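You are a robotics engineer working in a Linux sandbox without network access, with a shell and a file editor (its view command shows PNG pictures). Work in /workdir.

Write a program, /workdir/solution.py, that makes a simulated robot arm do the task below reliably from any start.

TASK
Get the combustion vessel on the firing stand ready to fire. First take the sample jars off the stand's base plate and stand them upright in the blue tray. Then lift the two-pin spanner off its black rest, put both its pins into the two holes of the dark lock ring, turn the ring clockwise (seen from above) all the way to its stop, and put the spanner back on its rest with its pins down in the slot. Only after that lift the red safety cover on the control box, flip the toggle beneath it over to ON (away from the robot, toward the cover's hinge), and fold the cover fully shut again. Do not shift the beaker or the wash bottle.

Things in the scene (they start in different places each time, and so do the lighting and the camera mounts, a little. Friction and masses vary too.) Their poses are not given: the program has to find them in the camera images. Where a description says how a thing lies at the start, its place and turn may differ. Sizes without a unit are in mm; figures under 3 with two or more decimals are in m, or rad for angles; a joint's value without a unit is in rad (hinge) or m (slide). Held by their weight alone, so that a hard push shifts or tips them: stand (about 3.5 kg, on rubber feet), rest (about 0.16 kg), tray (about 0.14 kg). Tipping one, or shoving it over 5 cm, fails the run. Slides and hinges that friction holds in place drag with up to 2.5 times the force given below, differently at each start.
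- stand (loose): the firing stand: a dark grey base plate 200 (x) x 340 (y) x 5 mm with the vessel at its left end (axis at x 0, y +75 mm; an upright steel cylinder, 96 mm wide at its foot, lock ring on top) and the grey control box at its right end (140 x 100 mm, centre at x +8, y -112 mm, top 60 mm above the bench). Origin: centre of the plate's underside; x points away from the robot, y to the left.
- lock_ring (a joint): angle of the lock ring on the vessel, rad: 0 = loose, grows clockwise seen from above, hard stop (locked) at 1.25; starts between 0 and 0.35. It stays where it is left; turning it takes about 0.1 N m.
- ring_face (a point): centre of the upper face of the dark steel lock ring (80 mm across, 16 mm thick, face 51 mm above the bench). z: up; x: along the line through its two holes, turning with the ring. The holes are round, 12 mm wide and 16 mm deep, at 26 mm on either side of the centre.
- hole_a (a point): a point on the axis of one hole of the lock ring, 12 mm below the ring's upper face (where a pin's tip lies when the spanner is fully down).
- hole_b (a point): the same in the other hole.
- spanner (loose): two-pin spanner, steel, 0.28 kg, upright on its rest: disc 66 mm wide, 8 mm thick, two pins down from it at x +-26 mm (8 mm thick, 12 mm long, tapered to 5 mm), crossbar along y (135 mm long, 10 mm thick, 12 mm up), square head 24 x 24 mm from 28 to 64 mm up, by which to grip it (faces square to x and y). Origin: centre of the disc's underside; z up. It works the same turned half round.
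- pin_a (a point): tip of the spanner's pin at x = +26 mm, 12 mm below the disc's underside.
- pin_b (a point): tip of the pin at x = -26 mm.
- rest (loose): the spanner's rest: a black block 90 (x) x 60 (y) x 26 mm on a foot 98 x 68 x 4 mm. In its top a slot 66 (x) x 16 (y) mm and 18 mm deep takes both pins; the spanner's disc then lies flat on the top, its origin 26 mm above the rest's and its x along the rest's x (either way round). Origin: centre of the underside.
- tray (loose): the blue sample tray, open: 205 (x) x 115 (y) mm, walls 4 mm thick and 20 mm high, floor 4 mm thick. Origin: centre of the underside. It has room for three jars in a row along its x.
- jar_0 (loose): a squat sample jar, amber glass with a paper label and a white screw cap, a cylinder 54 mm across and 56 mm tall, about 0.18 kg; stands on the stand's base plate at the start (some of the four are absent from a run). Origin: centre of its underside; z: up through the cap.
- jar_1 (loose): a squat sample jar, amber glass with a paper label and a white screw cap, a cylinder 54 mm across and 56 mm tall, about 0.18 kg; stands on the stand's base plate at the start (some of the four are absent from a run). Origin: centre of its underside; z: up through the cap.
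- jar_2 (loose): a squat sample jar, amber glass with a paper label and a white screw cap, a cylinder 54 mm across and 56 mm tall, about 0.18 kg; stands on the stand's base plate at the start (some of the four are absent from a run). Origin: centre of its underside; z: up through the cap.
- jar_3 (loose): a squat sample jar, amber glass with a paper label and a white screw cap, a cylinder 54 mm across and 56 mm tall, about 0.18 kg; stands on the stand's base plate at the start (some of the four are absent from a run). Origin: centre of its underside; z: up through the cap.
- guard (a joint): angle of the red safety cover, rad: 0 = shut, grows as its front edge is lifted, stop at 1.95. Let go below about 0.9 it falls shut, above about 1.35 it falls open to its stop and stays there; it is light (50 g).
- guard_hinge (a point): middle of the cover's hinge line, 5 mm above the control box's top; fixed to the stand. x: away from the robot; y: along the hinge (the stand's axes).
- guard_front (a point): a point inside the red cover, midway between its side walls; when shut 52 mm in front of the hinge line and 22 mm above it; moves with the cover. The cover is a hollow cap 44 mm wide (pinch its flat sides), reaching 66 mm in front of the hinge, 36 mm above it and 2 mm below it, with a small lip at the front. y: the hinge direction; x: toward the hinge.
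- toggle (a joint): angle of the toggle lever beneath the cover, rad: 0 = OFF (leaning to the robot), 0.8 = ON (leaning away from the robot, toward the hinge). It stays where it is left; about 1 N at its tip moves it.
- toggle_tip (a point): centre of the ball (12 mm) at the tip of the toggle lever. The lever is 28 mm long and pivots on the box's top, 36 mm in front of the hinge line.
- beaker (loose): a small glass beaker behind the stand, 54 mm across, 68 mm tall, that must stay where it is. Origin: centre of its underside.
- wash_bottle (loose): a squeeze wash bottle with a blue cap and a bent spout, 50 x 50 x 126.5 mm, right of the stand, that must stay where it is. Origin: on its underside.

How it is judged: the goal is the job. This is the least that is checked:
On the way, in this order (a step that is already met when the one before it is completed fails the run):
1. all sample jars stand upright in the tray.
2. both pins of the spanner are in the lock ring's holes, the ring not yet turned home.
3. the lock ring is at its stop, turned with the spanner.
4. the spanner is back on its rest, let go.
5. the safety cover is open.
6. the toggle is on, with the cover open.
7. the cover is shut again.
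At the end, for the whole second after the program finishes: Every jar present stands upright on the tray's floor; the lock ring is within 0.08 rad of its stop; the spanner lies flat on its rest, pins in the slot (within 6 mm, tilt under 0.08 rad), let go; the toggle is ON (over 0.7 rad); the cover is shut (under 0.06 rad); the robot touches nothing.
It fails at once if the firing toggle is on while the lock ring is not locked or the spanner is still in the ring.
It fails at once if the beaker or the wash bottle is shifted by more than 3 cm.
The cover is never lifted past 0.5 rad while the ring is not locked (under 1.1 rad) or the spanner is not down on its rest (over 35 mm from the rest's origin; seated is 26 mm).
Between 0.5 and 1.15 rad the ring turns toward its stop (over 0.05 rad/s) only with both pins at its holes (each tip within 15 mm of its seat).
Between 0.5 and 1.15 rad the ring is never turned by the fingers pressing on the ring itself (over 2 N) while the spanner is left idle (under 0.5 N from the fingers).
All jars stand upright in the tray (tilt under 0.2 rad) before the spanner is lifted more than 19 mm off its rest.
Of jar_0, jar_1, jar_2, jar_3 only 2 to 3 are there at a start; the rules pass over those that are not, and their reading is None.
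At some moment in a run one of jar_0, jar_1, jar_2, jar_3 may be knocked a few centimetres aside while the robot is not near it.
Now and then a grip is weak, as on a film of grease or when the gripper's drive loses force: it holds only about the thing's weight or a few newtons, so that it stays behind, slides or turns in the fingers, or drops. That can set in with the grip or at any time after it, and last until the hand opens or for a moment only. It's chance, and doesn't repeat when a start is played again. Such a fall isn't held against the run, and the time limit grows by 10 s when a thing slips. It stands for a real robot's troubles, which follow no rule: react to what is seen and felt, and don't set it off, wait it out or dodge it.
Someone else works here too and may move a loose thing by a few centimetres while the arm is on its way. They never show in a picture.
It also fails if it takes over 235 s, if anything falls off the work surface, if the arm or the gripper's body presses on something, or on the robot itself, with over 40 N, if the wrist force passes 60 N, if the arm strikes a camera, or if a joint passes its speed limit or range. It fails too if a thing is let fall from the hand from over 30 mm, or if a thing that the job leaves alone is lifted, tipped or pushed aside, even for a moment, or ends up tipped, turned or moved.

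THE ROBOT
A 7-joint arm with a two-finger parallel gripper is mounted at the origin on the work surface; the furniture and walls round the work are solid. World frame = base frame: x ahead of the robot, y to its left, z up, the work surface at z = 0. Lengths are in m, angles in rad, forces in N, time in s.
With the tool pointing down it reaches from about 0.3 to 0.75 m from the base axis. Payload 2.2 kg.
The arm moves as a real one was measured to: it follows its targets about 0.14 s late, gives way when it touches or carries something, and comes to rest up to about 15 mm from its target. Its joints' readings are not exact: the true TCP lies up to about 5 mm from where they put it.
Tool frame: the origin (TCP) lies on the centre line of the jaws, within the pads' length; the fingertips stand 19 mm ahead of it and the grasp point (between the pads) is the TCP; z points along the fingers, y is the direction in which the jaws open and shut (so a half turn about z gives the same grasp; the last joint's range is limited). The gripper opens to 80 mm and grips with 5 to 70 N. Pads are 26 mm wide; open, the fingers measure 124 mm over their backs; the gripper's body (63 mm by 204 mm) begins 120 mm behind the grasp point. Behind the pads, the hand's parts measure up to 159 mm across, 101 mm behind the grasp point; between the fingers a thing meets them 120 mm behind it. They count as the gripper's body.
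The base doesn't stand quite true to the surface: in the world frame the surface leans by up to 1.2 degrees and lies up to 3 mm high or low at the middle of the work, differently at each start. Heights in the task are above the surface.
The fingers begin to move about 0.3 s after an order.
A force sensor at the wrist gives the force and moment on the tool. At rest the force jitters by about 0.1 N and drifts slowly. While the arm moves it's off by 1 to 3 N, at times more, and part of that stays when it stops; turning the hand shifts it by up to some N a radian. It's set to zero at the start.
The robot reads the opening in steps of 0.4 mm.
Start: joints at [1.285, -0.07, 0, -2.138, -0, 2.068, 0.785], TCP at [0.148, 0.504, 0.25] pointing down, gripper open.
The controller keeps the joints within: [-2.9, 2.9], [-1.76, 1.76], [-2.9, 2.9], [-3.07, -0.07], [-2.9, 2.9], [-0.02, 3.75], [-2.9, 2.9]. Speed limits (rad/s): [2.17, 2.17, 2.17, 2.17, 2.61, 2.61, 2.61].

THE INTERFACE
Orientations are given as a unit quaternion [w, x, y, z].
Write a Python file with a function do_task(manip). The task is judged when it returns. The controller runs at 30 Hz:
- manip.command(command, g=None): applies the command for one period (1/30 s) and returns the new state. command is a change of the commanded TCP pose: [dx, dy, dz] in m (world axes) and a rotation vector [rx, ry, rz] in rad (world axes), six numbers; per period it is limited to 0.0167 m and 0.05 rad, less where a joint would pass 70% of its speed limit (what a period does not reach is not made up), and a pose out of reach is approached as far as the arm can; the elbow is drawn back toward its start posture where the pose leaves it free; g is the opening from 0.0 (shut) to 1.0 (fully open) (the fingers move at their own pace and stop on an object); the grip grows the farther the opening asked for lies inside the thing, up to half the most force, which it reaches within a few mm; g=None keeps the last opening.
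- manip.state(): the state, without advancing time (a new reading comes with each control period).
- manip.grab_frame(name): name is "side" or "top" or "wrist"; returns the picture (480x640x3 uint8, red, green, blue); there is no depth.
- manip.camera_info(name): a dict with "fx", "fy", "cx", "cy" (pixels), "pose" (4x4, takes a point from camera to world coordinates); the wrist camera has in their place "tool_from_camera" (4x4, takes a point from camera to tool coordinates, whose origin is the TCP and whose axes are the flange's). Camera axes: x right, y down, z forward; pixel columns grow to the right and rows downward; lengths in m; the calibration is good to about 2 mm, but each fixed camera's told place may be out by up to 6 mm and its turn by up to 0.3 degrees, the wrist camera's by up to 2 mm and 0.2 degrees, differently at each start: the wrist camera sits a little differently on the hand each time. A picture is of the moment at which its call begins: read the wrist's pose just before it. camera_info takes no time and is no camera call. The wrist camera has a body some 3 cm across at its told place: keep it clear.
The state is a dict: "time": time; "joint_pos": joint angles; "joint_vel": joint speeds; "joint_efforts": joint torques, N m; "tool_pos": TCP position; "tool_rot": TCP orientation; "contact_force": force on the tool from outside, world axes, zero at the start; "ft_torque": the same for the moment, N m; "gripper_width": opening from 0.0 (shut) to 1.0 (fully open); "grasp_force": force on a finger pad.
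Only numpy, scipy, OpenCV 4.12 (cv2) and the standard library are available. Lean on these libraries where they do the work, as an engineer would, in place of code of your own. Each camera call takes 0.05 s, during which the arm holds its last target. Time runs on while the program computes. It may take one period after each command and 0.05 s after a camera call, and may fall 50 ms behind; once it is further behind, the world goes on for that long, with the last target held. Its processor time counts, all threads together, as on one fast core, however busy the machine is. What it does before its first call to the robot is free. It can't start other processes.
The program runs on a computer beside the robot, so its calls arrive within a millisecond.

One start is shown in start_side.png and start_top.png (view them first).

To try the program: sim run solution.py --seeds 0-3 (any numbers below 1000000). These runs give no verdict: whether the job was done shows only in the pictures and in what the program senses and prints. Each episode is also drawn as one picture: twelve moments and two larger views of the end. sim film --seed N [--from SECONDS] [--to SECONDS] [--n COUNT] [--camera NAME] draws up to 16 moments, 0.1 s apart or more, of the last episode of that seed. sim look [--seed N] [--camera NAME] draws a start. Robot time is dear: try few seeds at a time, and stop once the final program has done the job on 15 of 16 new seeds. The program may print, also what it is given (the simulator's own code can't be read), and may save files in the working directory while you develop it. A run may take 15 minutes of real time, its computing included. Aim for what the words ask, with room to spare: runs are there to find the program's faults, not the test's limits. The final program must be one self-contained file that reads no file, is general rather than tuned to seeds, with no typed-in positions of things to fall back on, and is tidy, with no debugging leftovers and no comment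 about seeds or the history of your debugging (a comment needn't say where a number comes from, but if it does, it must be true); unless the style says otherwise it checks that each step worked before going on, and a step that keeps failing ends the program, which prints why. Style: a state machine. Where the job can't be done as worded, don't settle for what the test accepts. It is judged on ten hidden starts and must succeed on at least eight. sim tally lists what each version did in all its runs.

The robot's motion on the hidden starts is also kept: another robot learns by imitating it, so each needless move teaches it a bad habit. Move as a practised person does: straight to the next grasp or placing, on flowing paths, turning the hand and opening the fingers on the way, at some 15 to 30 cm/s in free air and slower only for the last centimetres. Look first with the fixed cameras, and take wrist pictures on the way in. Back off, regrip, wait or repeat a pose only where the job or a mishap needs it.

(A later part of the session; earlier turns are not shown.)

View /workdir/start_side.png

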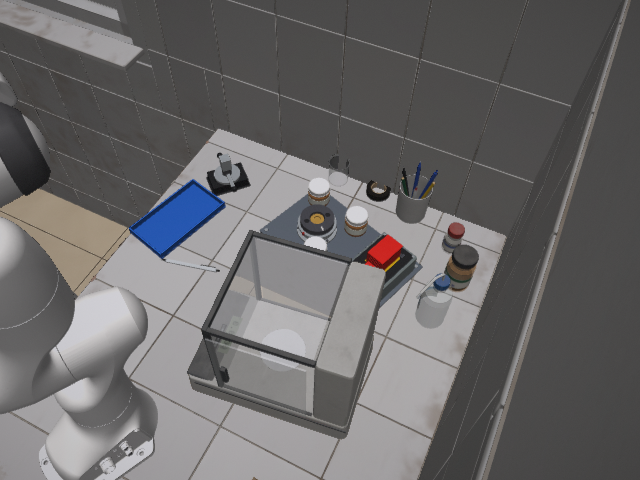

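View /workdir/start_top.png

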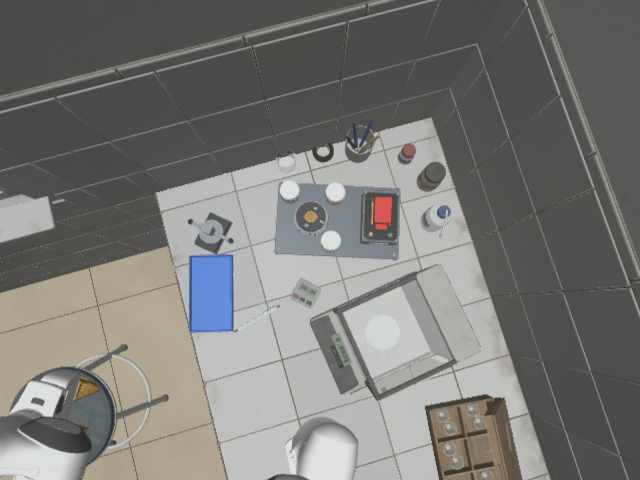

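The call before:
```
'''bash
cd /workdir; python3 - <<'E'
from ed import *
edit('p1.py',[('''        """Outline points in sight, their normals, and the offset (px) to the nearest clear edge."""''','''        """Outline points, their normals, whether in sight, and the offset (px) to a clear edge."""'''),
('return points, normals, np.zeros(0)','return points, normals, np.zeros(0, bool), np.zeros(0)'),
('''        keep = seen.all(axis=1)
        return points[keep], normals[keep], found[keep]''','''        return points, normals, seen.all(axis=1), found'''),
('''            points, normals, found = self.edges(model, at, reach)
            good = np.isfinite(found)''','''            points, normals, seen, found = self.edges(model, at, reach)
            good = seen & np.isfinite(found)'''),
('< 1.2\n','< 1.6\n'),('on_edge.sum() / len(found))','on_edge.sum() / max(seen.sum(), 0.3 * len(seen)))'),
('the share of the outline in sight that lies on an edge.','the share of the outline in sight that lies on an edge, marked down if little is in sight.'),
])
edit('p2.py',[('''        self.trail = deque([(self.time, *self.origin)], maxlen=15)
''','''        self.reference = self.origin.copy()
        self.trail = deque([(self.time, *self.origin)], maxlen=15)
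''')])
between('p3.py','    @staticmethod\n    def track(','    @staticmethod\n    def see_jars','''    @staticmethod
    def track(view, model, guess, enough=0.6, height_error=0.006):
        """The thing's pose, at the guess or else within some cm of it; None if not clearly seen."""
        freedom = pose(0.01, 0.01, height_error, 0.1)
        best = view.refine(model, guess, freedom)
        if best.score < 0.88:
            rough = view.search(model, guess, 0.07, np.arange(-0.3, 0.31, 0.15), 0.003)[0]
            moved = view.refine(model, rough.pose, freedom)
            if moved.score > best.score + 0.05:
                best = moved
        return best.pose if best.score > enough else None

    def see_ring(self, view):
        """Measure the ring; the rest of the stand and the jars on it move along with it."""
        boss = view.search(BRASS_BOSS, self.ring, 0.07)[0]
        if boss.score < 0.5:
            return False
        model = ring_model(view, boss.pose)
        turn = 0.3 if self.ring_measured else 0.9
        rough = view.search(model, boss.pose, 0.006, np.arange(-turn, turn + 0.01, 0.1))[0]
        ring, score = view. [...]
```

View /workdir/pics/a.png

```text
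seed 4: ran (44.59 s, 0.41 s of it while the program computed)
  peaks (forces smoothed over 0.04 s; joint_speed as a share of its limit): {'wrist_N': 7.91, 'joint_speed': 0.47}
  printed:
    38.2 s, flip_toggle: the fingers did not close on the thing
    39.1 s, flip_toggle: the fingers did not close on the thing
    40.1 s, flip_toggle: the fingers did not close on the thing
    41.1 s, flip_toggle: the fingers did not close on the thing
    42.1 s, flip_toggle: the fingers did not close on the thing
    43.1 s, flip_toggle: the fingers did not close on the thing
    Stopped: flip_toggle keeps failing: the fingers did not close on the thing
    end 43.1
seed 4 drawn, picture: /workdir/pics/film_20_4.png
1 run
9 15.3 TRAY [396.7 285.3  -3.4 104.9   0.    0. ] 0.94
9 15.3 CAP [459.2 291.5   0.6   0.    0.    0. ] 0.83
10 16.9 CAP [383.3 284.9   3.5   0.    0.    0. ] 0.99
11 18.0 LOADED_REST [562.6 286.6  -6.  -69.2   0.    0. ] 0.82
11 18.0 LOADED_REST [563.6 286.9  -4.4 -48.    0.    0. ] 0.79
12 18.3 LOADED_REST [561.9 286.8  -5.  -67.4   0.    0. ] 0.87
12 18.3 LOADED_REST [561.9 286.8  -5.  -67.4   0.    0. ] 0.87
13 20.9 SPANNER [ 576.8  180.3   89.5 -372.5    9.9   -9.1] 0.63
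13 20.9 HEAD_EDGE [ 576.9  180.4  101.5 -372.5   60.5   -9.1] 1.00
13 20.9 RING [ 584.5   63.7   50.9 -809.4    0.     0. ] 0.97
14 21.1 SPANNER [ 577.1  126.3   90.3 -554.9   53.5   -4. ] 0.88
14 21.1 HEAD_EDGE [ 577.6  126.   102.2 -554.9   38.1   -4. ] 1.00
14 21.1 RING [ 583.9   64.1   50.2 -812.8    0.     0. ] 0.98
15 21.3 SPANNER [ 578.7   83.2   90.8 -714.    18.8   -0.2] 1.00
15 21.3 HEAD_EDGE [ 578.9   83.1  102.8 -714.    13.8   -0.2] 1.00
15 21.3 RING [ 583.4   64.6   48.9 -819.4    0.     0. ] 0.97
16 28.2 SPANNER [ 561.9  272.6   78.8 -187.7    3.7   -3.2] 1.00
16 28.2 HEAD_EDGE [ 561.9  272.7   90.8 -187.7    3.5   -3.2] 1.00
16 28.2 REST [561.3 287.2  -5.3 -66.5   0.    0. ] 0.96
17 29.8 SPANNER [562.9 286.5  21.8 -64.7   0.    0. ] 1.00
18 31.6 RING [  583.5    63.9    47.7 -1849.4     0.      0. ] 0.98
18 31.6 COVER [ 578.3 -129.2   61.7 -288.2    0.     0. ] 0.00
18 31.6 COVER [ 509.3 -198.2   61.7 -588.2    0.     0. ] 0.00
19 32.1 RING [  582.9    65.4    48.4 -1857.8     0.      0. ] 0.98
19 32.1 COVER [ 578.2 -129.1   58.8 -272.9    0.     0. ] 0.92
20 32.6 COVER [ 577.1 -126.8   62.4 -280.1    0.     0. ] 0.89
21 36.6 COVER [ 580.  -127.3   61.7 -280.1 1954.7    0. ] 0.78
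22 38.2 COVER [ 580.8 -127.3   61.  -280.1 1957.8    0. ] 0.75
23 39.1 COVER [ 580.8 -127.3   61.  -280.1 1957.8    0. ] 0.75
24 40.1 COVER [ 580.9 -127.4   60.8 -280.1 1954.5    0. ] 0.77
25 41.1 COVER [ 580.8 -127.3   61.  -280.1 1958.3    0. ] 0.74
25 41.1 COVER [ 577.1 -126.8   62.4 -280.1    0.     0. ] 0.00
25 41.1 COVER [ 577.1 -126.8   62.4 -280.1  400.     0. ] 0.00
25 41.1 COVER [ 577.1 -126.5   62.3 -280.1  703.9    0. ] 0.10
25 41.1 COVER [ 576.5 -127.7   62.4 -280.1  633.2    0. ] 0.14
25 41.1 COVER [ 576.8 -126.1   62.7 -280.1 1952.8    0. ] 0.54
26 42.1 COVER [ 580.9 -127.3   60.8 -280.1 1954.6    0. ] 0.75
26 42.1 COVER [ 577.1 -126.8   62.4 -280.1    0.     0. ] 0.00
26 42.1 COVER [ 577.1 -126.8   62.4 -280.1  400.     0. ] 0.00
26 42.1 COVER [ 577.1 -126.5   62.3 -280.1  697.4    0. ] 0.10
26 42.1 COVER [ 577.  -127.6   62.4 -280.1  701.8    0. ] 0.12
26 42.1 COVER [ 576.8 -126.1   62.6 -280.1 1951.7    0. ] 0.53
32.65 reach_co 0 [ 528.1 -104.1  144.7 -273.9   -1.8    2.1] [  2.1  -8.6 -10.6   0.1   2.2  -2.1] [-0.3 -0.2  0.2] -0.01 w63.8 g64.0 F0.0
32.75 open_cov 0 [ 526.9 -109.3  142.2 -274.2   -3.5    1.6] [  2.9  -5.3 -14.9  -0.8   3.6  -1.6] [0.2 0.5 1. ] -0.01 w63.8 g64.0 F0.0
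32.85 open_cov 0 [ 526.6 -112.7  136.6 -274.4   -4.    -0.6] [  2.7  -1.2 -17.5  -3.2   4.    0.6] [-0.5  0.2  0.5] -0.01 w63.8 g64.0 F0.0
32.95 open_cov 0 [ 527.  -114.   128.2 -275.8   -2.2   -2.6] [  2.    0.9 -18.3  -3.9   2.2   2.6] [-0.7 -0.3  0. ] -0.01 w63.8 g64.0 F0.0
33.05 open_cov 0 [ 528.1 -113.5  118.2 -276.8    0.1   -2.4] [  0.9   0.5 -18.6  -3.3  -0.1   2.4] [0.  0.  0.2] 0.00 w63.8 g64.0 F0.0
33.15 open_cov 0 [ 529.3 -112.7  107.5 -277.6    1.3   -1.5] [ -0.3  -0.3 -16.5  -2.5  -1.3   1.5] [ 0.3  0.6 -0.1] -0.01 w63.8 g64.0 F0.0
33.25 open_cov 0 [ 529.7 -112.6   97.5 -278.8    2.3   -1.3] [ -0.7  -0.4 -11.3  -1.2  -2.3   1.3] [ 0.7  0.2 -0. ] -0.01 w63.8 g43.4 F0.0
33.35 open_cov 0 [ 529.5 -113.1   89.9 -279.9    3.1   -1.5] [-0.5  0.1 -4.5 -0.2 -3.1  1.5] [ 0.3  0.5 -0.4] -0.01 w63.8 g43.4 F0.0
33.45 open_cov 0 [ 529.3 -113.7   86.1 -280.6    2.9   -1.3] [-0.3  0.7 -0.7  0.5 -2.9  1.3] [ 0.1  0.2 -0.3] -0.02 w63.8 g43.4 F0.0
33.55 open_cov 0 [ 529.4 -113.8   85.4 -280.9    1.2   -0.2] [-0.4  0.9  0.   0.8 -1.2  0.2] [ 0.1  0.5 -0.1] 0.00 w60.7 g43.4 F0.0
33.65 open_cov 0 [ 529.9 -113.5   85.4 -280.5   -0.2    0.9] [-0.9  0.5  0.   0.4  0.2 -0.9] [0.1 0.4 0.1] -0.01 w51.5 g43.4 F0.0
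33.75 open_cov 1 [ 530.1 -112.8   85.3 -279.6   -0.4    1.9] [-1.1 -0.2  0.1 -0.5  0.4 -1.9] [0.1 0.5 0.2] 0.00 w44.8 g43.4 F0.0
33.85 open_cov 1 [ 530.1 -112.6   85.2 -279.7   -0.3    2.8] [-1.1 -0.3  0.2 -0.4  0.3 -2.8] [0.1 1.1 0.9] 0.01 w43.6 g43.4 F3.3
33.95 open_cov 0 [ 530.1 -112.6   85.2 -280.    -0.1    3.6] [-0.8 -0.5  0.9 -0.   0.1 -3.6] [-0.3  0.5  1.9] -0.00 w43.6 g43.4 F4.5
34.05 open_cov 0 [ 530.1 -112.6   85.1 -280.3   -0.     4.2] [ 0.2 -0.8  3.   0.2  0.  -4.2] [-0.4  0.5  2.5] -0.01 w43.6 g43.4 F4.6
34.15 open_cov 0 [ 530.2 -112.6   85.3 -280.6   -0.2    4.8] [ 2.2 -1.4  6.6  0.5  0.2 -4.8] [-0.4  0.2  0.6] 0.02 w43.6 g43.4 F4.7
34.25 open_cov 0 [ 530.3 -112.6   85.5 -280.8   -0.7    5.5] [ 5.5 -2.3 11.3  0.7  0.7 -5.5] [-0.9  0.4 -0.6] -0.00 w43.6 g43.4 F4.8
34.35 open_cov 0 [ 530.9 -112.8   87.  -281.3    0.5    6.2] [10.1 -3.6 15.6  1.2 -0.5 -6.2] [-1.   0.1 -3.1] -0.10 w43.6 g43.4 F4.9
34.45 open_cov 0 [ 532.6 -113.3   90.9 -281.2    6.     6.5] [15.3 -5.1 17.4  1.1 -6.  -6.5] [-2.5  0.6 -3.3] -0.11 w43.6 g43.4 F4.9
34.55 open_cov 0 [ 536.9 -114.5   97.8 -279.5    9.6    5.9] [19.8 -6.4 15.3 -0.6 -9.6 -5.9] [-3.5  1.1 -1.3] -0.11 w43.6 g43.4 F4.7
34.65 open_cov 0 [ 544.5 -116.7  107.  -278.1    3.7    5.8] [22.1 -7.1  9.4 -1.9 -3.7 -5.8] [-1.2  1.1 -2.5] -0.11 w43.6 g43.4 F4.5
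34.75 open_cov 0 [ 554.5 -119.6  115.9 -277.8   -8.8    6. ] [22.4 -7.2  1.6 -2.3  8.8 -6. ] [-0.4  1.2 -3.6] -0.10 w43.6 g43.4 F4.4
34.85 open_cov 0 [ 563.3 -122.1  120.4 -277.6  -10.     5. ] [23.5 -7.5 -3.9 -2.4 10.  -5. ] [-2.   1.8 -0.5] -0.07 w43.6 g43.4 F4.2
34.95 open_cov 0 [ 572.4 -124.8  122.4 -277.8   -6.6    3.5] [23.  -7.3 -8.3 -2.3  6.6 -3.5] [-2.   1.9  2. ] -0.07 w43.6 g43.4 F4.0
35.05 open_cov 0 [ 583.3 -128.   122.2 -278.1   -8.1    1.7] [ 19.   -6.1 -11.4  -2.    8.1  -1.7] [-1.2  1.8  3.2] -0.05 w43.6 g43.4 F4.0
35.15 open_cov 0 [ 593.8 -131.   119.4 -278.4  -10.4   -0. ] [ 13.5  -4.4 -11.8  -1.7  10.4   0. ] [-0.5  2.2  3.9] -0.06 w43.6 g43.4 F3.9
35.25 open_cov 0 [ 602.4 -133.6  115.  -278.6  -10.9   -1.5] [ 8.1 -2.8 -9.9 -1.5 10.9  1.5] [1.  2.1 3.8] -0.06 w43.6 g43.4 F4.0
35.35 open_cov 0 [ 608.8 -135.5  110.2 -278.9   -9.2   -2.3] [ 3.5 -1.4 -6.7 -1.2  9.2  2.3] [1.1 2.2 2.7] -0.04 w43.6 g43.4 F4.0
35.45 open_cov 0 [ 612.8 -136.7  106.2 -279.2   -6.4   -2.4] [-0.1 -0.3 -3.2 -0.9  6.4  2.4] [1.6 2.4 3.4] -0.06 w43.6 g43.4 F4.1
35.55 open_cov 0 [ 614.9 -137.4  103.7 -279.6   -4.2   -1.9] [-2.2  0.3 -0.7 -0.5  4.2  1.9] [1.8 2.5 3.2] -0.05 w43.6 g43.4 F4.1
35.65 open_cov 1 [ 615.1 -137.4  103.5 -280.    -1.7   -0.9] [-2.4  0.4 -0.5 -0.   1.7  0.9] [2.  2.5 1.6] -0.01 w43.6 g64.0 F4.2
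35.75 open_cov 1 [ 615.1 -137.4  103.5 -280.4   -1.5    0.1] [-2.4  0.4 -0.4  0.3  1.5 -0.1] [1.8 2.4 2.5] -0.02 w43.6 g64.0 F4.3
35.85 open_cov 1 [ 615.1 -137.4  103.4 -280.6   -1.4    0.8] [-2.4  0.4 -0.4  0.5  1.4 -0.8] [1.7 2.2 2.6] -0.00 w43.6 g64.0 F4.4
35.95 open_cov 1 [ 614.5 -137.8  102.9 -281.5    0.7    1.1] [-1.7  0.7  0.1  1.4 -0.7 -1.1] [0.3 0.3 0.4] -0.01 w46.8 g64.0 F0.0
36.05 flip_tog 0 [ 612.7 -139.7  100.8 -284.6    5.8    0.3] [-0.9  2.9  2.1  4.5 -5.8 -0.3] [ 0.2  0.3 -0.1] -0.01 w55.9 g64.0 F0.0
36.15 flip_tog 0 [ 611.8 -141.    99.5 -285.1    8.    -1.1] [-5.9  5.9  2.9  5.  -8.   1.1] [ 0.3  0.1 -0.2] 0.00 w62.7 g64.0 F0.0
36.25 flip_tog 0 [ 610.8 -139.7   98.4 -282.6   10.4   -1.4] [-16.2   7.9   2.8   2.5 -10.4   1.4] [1.  0.2 0.5] -0.00 w63.8 g64.0 F0.0
36.35 flip_tog 0 [ 607.  -136.8   95.6 -278.7   11.1   -0.8] [-27.7   9.4   4.   -1.3 -11.1   0.8] [1.2 0.6 0.2] 0.01 w63.8 g64.0 F0.0
36.45 flip_tog 0 [ 597.3 -133.3   92.7 -275.3    9.3   -0.5] [-34.9  10.7   5.2  -4.7  -9.3   0.5] [ 0.9  0.5 -0.3] -0.01 w63.8 g64.0 F0.0
36.55 flip_tog 0 [ 582.3 -129.1   91.8 -273.7    8.1   -0.1] [-35.3  11.    4.5  -6.4  -8.1   0.1] [ 0.7  0.4 -0.3] 0.00 w63.8 g64.0 F0.0
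36.65 flip_tog 0 [ 565.3 -124.4   93.2 -275.2    6.4    0.1] [-29.5   9.5   1.9  -4.9  -6.4  -0.1] [-0.1  0.3  0.4] -0.01 w63.8 g64.0 F0.0
36.80 flip_tog 0 [ 544.1 -117.6   96.8 -277.4    2.9    1. ] [-14.6   4.5  -2.4  -2.7  -2.9  -1. ] [-0.6  0.7  0.6] -0.01 w63.8 g11.4 F0.0
36.90 flip_tog 0 [ 535.4 -114.6   97.6 -278.5   -0.     1.2] [-6.4  1.7 -3.2 -1.6  0.  -1.2] [-0.3  0.6 -0. ] 0.01 w63.8 g11.4 F0.0
37.00 flip_tog 0 [ 530.7 -112.9   96.5 -279.4   -1.1    0.7] [-1.7 -0.  -2.1 -0.7  1.1 -0.7] [-0.2  0.4 -0.2] -0.01 w63.8 g11.4 F0.0
37.10 flip_tog 0 [ 528.8 -112.3   94.7 -279.9   -0.4    0.2] [ 0.2 -0.7 -0.3 -0.2  0.4 -0.2] [ 0.1  0.4 -0.5] 0.00 w57.9 g11.4 F0.0
37.20 flip_tog 0 [ 528.2 -112.2   94.1 -279.9    0.2   -0. ] [ 0.8 -0.8  0.3 -0.2 -0.2  0. ] [ 0.2  0.5 -0.4] -0.00 w48.4 g11.4 F0.0
37.30 flip_tog 0 [ 528.4 -112.2   94.1 -279.9   -0.3    0. ] [ 0.6 -0.8  0.3 -0.2  0.3 -0. ] [ 0.   0.3 -0.1] -0.01 w38.5 g11.4 F0.0
37.40 flip_tog 0 [ 528.4 -112.2   94.2 -279.9   -0.5    0. ] [ 0.6 -0.7  0.3 -0.2  0.5 -0. ] [ 0.2  0.5 -0.1] -0.00 w28.5 g11.4 F0.0
37.50 flip_tog 0 [ 528.4 -112.2   94.2 -279.9   -0.5    0. ] [ 0.6 -0.7  0.2 -0.2  0.5 -0. ] [ 0.2  0.4 -0.1] 0.00 w18.6 g11.4 F0.0
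37.60 flip_tog 1 [ 528.4 -112.3   94.2 -280.    -0.5   -0. ] [ 0.6 -0.7  0.3 -0.   0.5  0. ] [ 0.1  0.5 -0.3] -0.00 w12.3 g11.4 F0.0
37.70 flip_tog 1 [ 528.4 -112.4   94.2 -280.2   -0.5   -0.1] [ 0.6 -0.6  0.3  0.1  0.5  0.1] [ 0.2  0.7 -0.1] -0.00 w11.5 g11.4 F0.1
37.80 flip_tog 1 [ 528.4 -112.4   94.2 -280.2   -0.5   -0. ] [ 0.6 -0.6  0.2  0.1  0.5  0. ] [ 0.2  0.7 -0.1] -0.00 w11.5 g11.4 F0.1
37.90 flip_tog 1 [ 528.4 -112.4   94.1 -280.1   -0.5   -0. ] [ 0.6 -0.6  0.3  0.   0.5  0. ] [ 0.2  0.6 -0.2] 0.00 w11.5 g11.4 F0.1
38.00 flip_tog 1 [ 528.4 -112.4   94.2 -280.    -0.5   -0.1] [ 0.6 -0.6  0.2 -0.1  0.5  0.1] [ 0.2  0.6 -0.2] -0.01 w11.5 g11.4 F0.1
38.10 flip_tog 1 [ 528.4 -112.4   94.2 -279.8   -0.5   -0.1] [ 0.6 -0.6  0.2 -0.3  0.5  0.1] [0.2 0.7 0. ] 0.00 w11.5 g11.4 F0.1
38.25 flip_tog 1 [ 528.4 -112.4   94.1 -279.7   -0.5   -0. ] [ 0.6 -0.6  0.  -0.4  0.5  0. ] [ 0.3  0.6 -0.1] 0.00 w11.5 g11.4 F0.1
38.35 flip_tog 1 [ 528.4 -112.4   94.1 -279.6   -0.5    0. ] [ 0.6 -0.6  0.1 -0.5  0.5 -0. ] [ 0.3  0.7 -0.2] -0.01 w11.5 g11.4 F0.1
38.45 flip_tog 1 [ 528.4 -112.4   94.1 -279.5   -0.5    0. ] [ 0.6 -0.6  0.2 -0.6  0.5 -0. ] [ 0.2  0.5 -0.1] 0.01 w11.5 g11.4 F0.1
38.55 flip_tog 1 [ 528.4 -112.4   94.1 -279.5   -0.5    0. ] [ 0.6 -0.6  0.3 -0.6  0.5 -0. ] [ 0.3  0.6 -0.1] -0.01 w11.5 g11.4 F0.1
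38.65 flip_tog 1 [ 528.4 -112.4   94.1 -279.4   -0.5    0.1] [ 0.6 -0.6  0.3 -0.6  0.5 -0.1] [ 0.3  0.5 -0.1] 0.00 w11.5 g11.4 F0.1
38.75 flip_tog 1 [ 528.4 -112.4   94.1 -279.4   -0.4    0.1] [ 0.6 -0.6  0.3 -0.7  0.4 -0.1] [ 0.3  0.7 -0.2] -0.00 w11.5 g11.4 F0.1
38.85 flip_tog 1 [ 528.4 -112.4   94.1 -279.4   -0.4    0.1] [ 0.6 -0.6  0.3 -0.7  0.4 -0.1] [ 0.2  0.6 -0.1] 0.00 w11.5 g11.4 F0.1
38.95 flip_tog 1 [ 528.4 -112.4   94.1 -279.4   -0.4    0.1] [ 0.6 -0.6  0.3 -0.7  0.4 -0.1] [ 0.2  0.6 -0.1] -0.01 w11.5 g11.4 F0.1
39.05 flip_tog 1 [ 528.4 -112.3   94.1 -279.4   -0.4    0.1] [ 0.6 -0.6  0.3 -0.7  0.4 -0.1] [ 0.3  0.6 -0.1] 0.00 w11.5 g11.4 F0.1
39.15 flip_tog 1 [ 528.4 -112.4   94.1 -279.4   -0.4    0.1] [ 0.6 -0.6  0.3 -0.7  0.4 -0.1] [ 0.3  0.5 -0.1] 0.01 w11.5 g11.4 F0.1
39.30 flip_tog 1 [ 528.4 -112.4   94.1 -279.4   -0.4    0.1] [ 0.6 -0.6  0.1 -0.6  0.4 -0.1] [ 0.3  0.5 -0.1] -0.00 w11.5 g11.4 F0.1
39.40 flip_tog 1 [ 528.4 -112.4   94.1 -279.4   -0.4    0.1] [ 0.6 -0.6  0.2 -0.6  0.4 -0.1] [ 0.3  0.6 -0.1] -0.00 w11.5 g11.4 F0.1
39.50 flip_tog 1 [ 528.4 -112.4   94.1 -279.4   -0.4    0.1] [ 0.6 -0.6  0.3 -0.7  0.4 -0.1] [ 0.3  0.5 -0.1] 0.00 w11.5 g11.4 F0.1
39.60 flip_tog 1 [ 528.4 -112.4   94.1 -279.4   -0.4    0.1] [ 0.6 -0.6  0.3 -0.7  0.4 -0.1] [ 0.3  0.6 -0.2] -0.00 w11.5 g11.4 F0.1
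39.70 flip_tog 1 [ 528.4 -112.4   94.1 -279.4   -0.4    0.2] [ 0.6 -0.6  0.3 -0.6  0.4 -0.2] [0.3 0.6 0. ] -0.00 w11.5 g11.4 F0.1
39.80 flip_tog 1 [ 528.4 -112.4   94.1 -279.4   -0.4    0.2] [ 0.6 -0.6  0.3 -0.7  0.4 -0.2] [ 0.2  0.6 -0.1] 0.01 w11.5 g11.4 F0.1
39.90 flip_tog 1 [ 528.4 -112.4   94.1 -279.4   -0.4    0.2] [ 0.6 -0.6  0.3 -0.7  0.4 -0.2] [ 0.3  0.6 -0.1] -0.01 w11.5 g11.4 F0.1
40.00 flip_tog 1 [ 528.4 -112.3   94.1 -279.4   -0.4    0.2] [ 0.6 -0.6  0.3 -0.7  0.4 -0.2] [ 0.2  0.7 -0.1] -0.00 w11.5 g11.4 F0.1
40.10 flip_tog 1 [ 528.4 -112.4   94.1 -279.4   -0.4    0.2] [ 0.6 -0.6  0.3 -0.6  0.4 -0.2] [ 0.3  0.6 -0. ] 0.01 w11.5 g11.4 F0.1
40.25 flip_tog 1 [ 528.4 -112.4   94.1 -279.4   -0.4    0.2] [ 0.6 -0.6  0.  -0.7  0.4 -0.2] [ 0.3  0.7 -0.1] -0.00 w11.5 g11.4 F0.1
40.35 flip_tog 1 [ 528.4 -112.4   94.1 -279.4   -0.4    0.2] [ 0.6 -0.6  0.2 -0.7  0.4 -0.2] [ 0.2  0.6 -0.1] -0.01 w11.5 g11.4 F0.1
40.45 flip_tog 1 [ 528.4 -112.3   94.1 -279.4   -0.4    0.2] [ 0.6 -0.6  0.3 -0.7  0.4 -0.2] [ 0.3  0.7 -0.1] 0.00 w11.5 g11.4 F0.1
40.55 flip_tog 1 [ 528.4 -112.4   94.1 -279.4   -0.4    0.2] [ 0.6 -0.6  0.3 -0.7  0.4 -0.2] [ 0.2  0.6 -0. ] 0.01 w11.5 g11.4 F0.1
40.65 flip_tog 1 [ 528.4 -112.3   94.1 -279.4   -0.4    0.2] [ 0.6 -0.6  0.3 -0.7  0.4 -0.2] [ 0.3  0.6 -0. ] -0.00 w11.5 g11.4 F0.1
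40.75 flip_tog 1 [ 528.4 -112.3   94.1 -279.4   -0.4    0.2] [ 0.6 -0.6  0.3 -0.7  0.4 -0.2] [ 0.3  0.5 -0.1] -0.02 w11.5 g11.4 F0.1
40.85 flip_tog 1 [ 528.4 -112.3   94.1 -279.4   -0.4    0.2] [ 0.6 -0.6  0.3 -0.7  0.4 -0.2] [ 0.3  0.5 -0. ] -0.01 w11.5 g11.4 F0.1
40.95 flip_tog 1 [ 528.4 -112.3   94.1 -279.4   -0.3    0.2] [ 0.6 -0.6  0.3 -0.7  0.3 -0.2] [ 0.2  0.6 -0.1] -0.01 w11.5 g11.4 F0.1
41.05 flip_tog 1 [ 528.4 -112.4   94.1 -279.4   -0.3    0.2] [ 0.6 -0.6  0.3 -0.7  0.3 -0.2] [ 0.3  0.6 -0. ] -0.01 w11.5 g11.4 F0.1
41.20 flip_tog 1 [ 528.4 -112.3   94.1 -279.4   -0.3    0.2] [ 0.6 -0.6  0.  -0.7  0.3 -0.2] [ 0.2  0.6 -0. ] 0.00 w11.5 g11.4 F0.1
41.30 flip_tog 1 [ 528.4 -112.4   94.1 -279.4   -0.4    0.2] [ 0.6 -0.6  0.1 -0.7  0.4 -0.2] [ 0.2  0.7 -0.1] -0.02 w11.5 g11.4 F0.1
41.40 flip_tog 1 [ 528.4 -112.3   94.1 -279.4   -0.4    0.2] [ 0.6 -0.6  0.3 -0.7  0.4 -0.2] [0.3 0.6 0. ] 0.01 w11.5 g11.4 F0.1
41.50 flip_tog 1 [ 528.4 -112.4   94.1 -279.4   -0.3    0.2] [ 0.6 -0.6  0.3 -0.7  0.3 -0.2] [ 0.3  0.6 -0.2] 0.01 w11.5 g11.4 F0.1
41.60 flip_tog 1 [ 528.4 -112.3   94.1 -279.4   -0.3    0.3] [ 0.6 -0.6  0.3 -0.7  0.3 -0.3] [ 0.3  0.6 -0.1] -0.01 w11.5 g11.4 F0.1
41.70 flip_tog 1 [ 528.4 -112.4   94.1 -279.4   -0.4    0.2] [ 0.6 -0.6  0.3 -0.7  0.4 -0.2] [ 0.3  0.7 -0.1] 0.00 w11.5 g11.4 F0.1
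41.80 flip_tog 1 [ 528.4 -112.4   94.1 -279.4   -0.3    0.3] [ 0.6 -0.6  0.3 -0.6  0.3 -0.3] [ 0.4  0.5 -0.1] 0.00 w11.5 g11.4 F0.1
41.90 flip_tog 1 [ 528.4 -112.4   94.1 -279.4   -0.3    0.3] [ 0.6 -0.6  0.3 -0.6  0.3 -0.3] [ 0.3  0.5 -0.1] -0.01 w11.5 g11.4 F0.1
42.00 flip_tog 1 [ 528.4 -112.3   94.1 -279.4   -0.3    0.3] [ 0.6 -0.6  0.3 -0.7  0.3 -0.3] [0.3 0.4 0. ] -0.00 w11.5 g11.4 F0.1
42.10 flip_tog 1 [ 528.4 -112.4   94.1 -279.4   -0.3    0.3] [ 0.6 -0.6  0.3 -0.7  0.3 -0.3] [ 0.2  0.6 -0.1] -0.01 w11.5 g11.4 F0.1
42.25 flip_tog 1 [ 528.4 -112.3   94.1 -279.4   -0.4    0.3] [ 0.6 -0.6  0.1 -0.7  0.4 -0.3] [ 0.4  0.6 -0. ] 0.00 w11.5 g11.4 F0.1
42.35 flip_tog 1 [ 528.4 -112.3   94.1 -279.4   -0.3    0.3] [ 0.6 -0.6  0.3 -0.7  0.3 -0.3] [ 0.3  0.5 -0. ] -0.01 w11.5 g11.4 F0.1
42.45 flip_tog 1 [ 528.4 -112.3   94.1 -279.4   -0.3    0.3] [ 0.6 -0.6  0.3 -0.7  0.3 -0.3] [ 0.3  0.6 -0.1] -0.01 w11.5 g11.4 F0.1
42.55 flip_tog 1 [ 528.4 -112.3   94.1 -279.4   -0.3    0.3] [ 0.6 -0.6  0.3 -0.6  0.3 -0.3] [ 0.3  0.6 -0.1] -0.00 w11.5 g11.4 F0.1
42.65 flip_tog 1 [ 528.4 -112.3   94.1 -279.4   -0.3    0.3] [ 0.6 -0.6  0.3 -0.7  0.3 -0.3] [ 0.3  0.5 -0.1] 0.00 w11.5 g11.4 F0.1
42.75 flip_tog 1 [ 528.4 -112.3   94.1 -279.4   -0.3    0.3] [ 0.6 -0.6  0.3 -0.7  0.3 -0.3] [ 0.3  0.6 -0.1] 0.01 w11.5 g11.4 F0.1
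42.85 flip_tog 1 [ 528.4 -112.4   94.1 -279.5   -0.3    0.3] [ 0.6 -0.6  0.3 -0.6  0.3 -0.3] [ 0.3  0.5 -0. ] -0.00 w11.5 g11.4 F0.1
42.95 flip_tog 1 [ 528.4 -112.3   94.1 -279.4   -0.4    0.3] [ 0.6 -0.7  0.3 -0.7  0.4 -0.3] [ 0.2  0.6 -0.1] 0.00 w11.5 g11.4 F0.1
43.05 flip_tog 1 [ 528.4 -112.3   94.1 -279.4   -0.3    0.3] [ 0.6 -0.6  0.3 -0.7  0.3 -0.3] [ 0.4  0.7 -0. ] 0.00 w11.5 g11.4 F0.1
2.792566039982064
```

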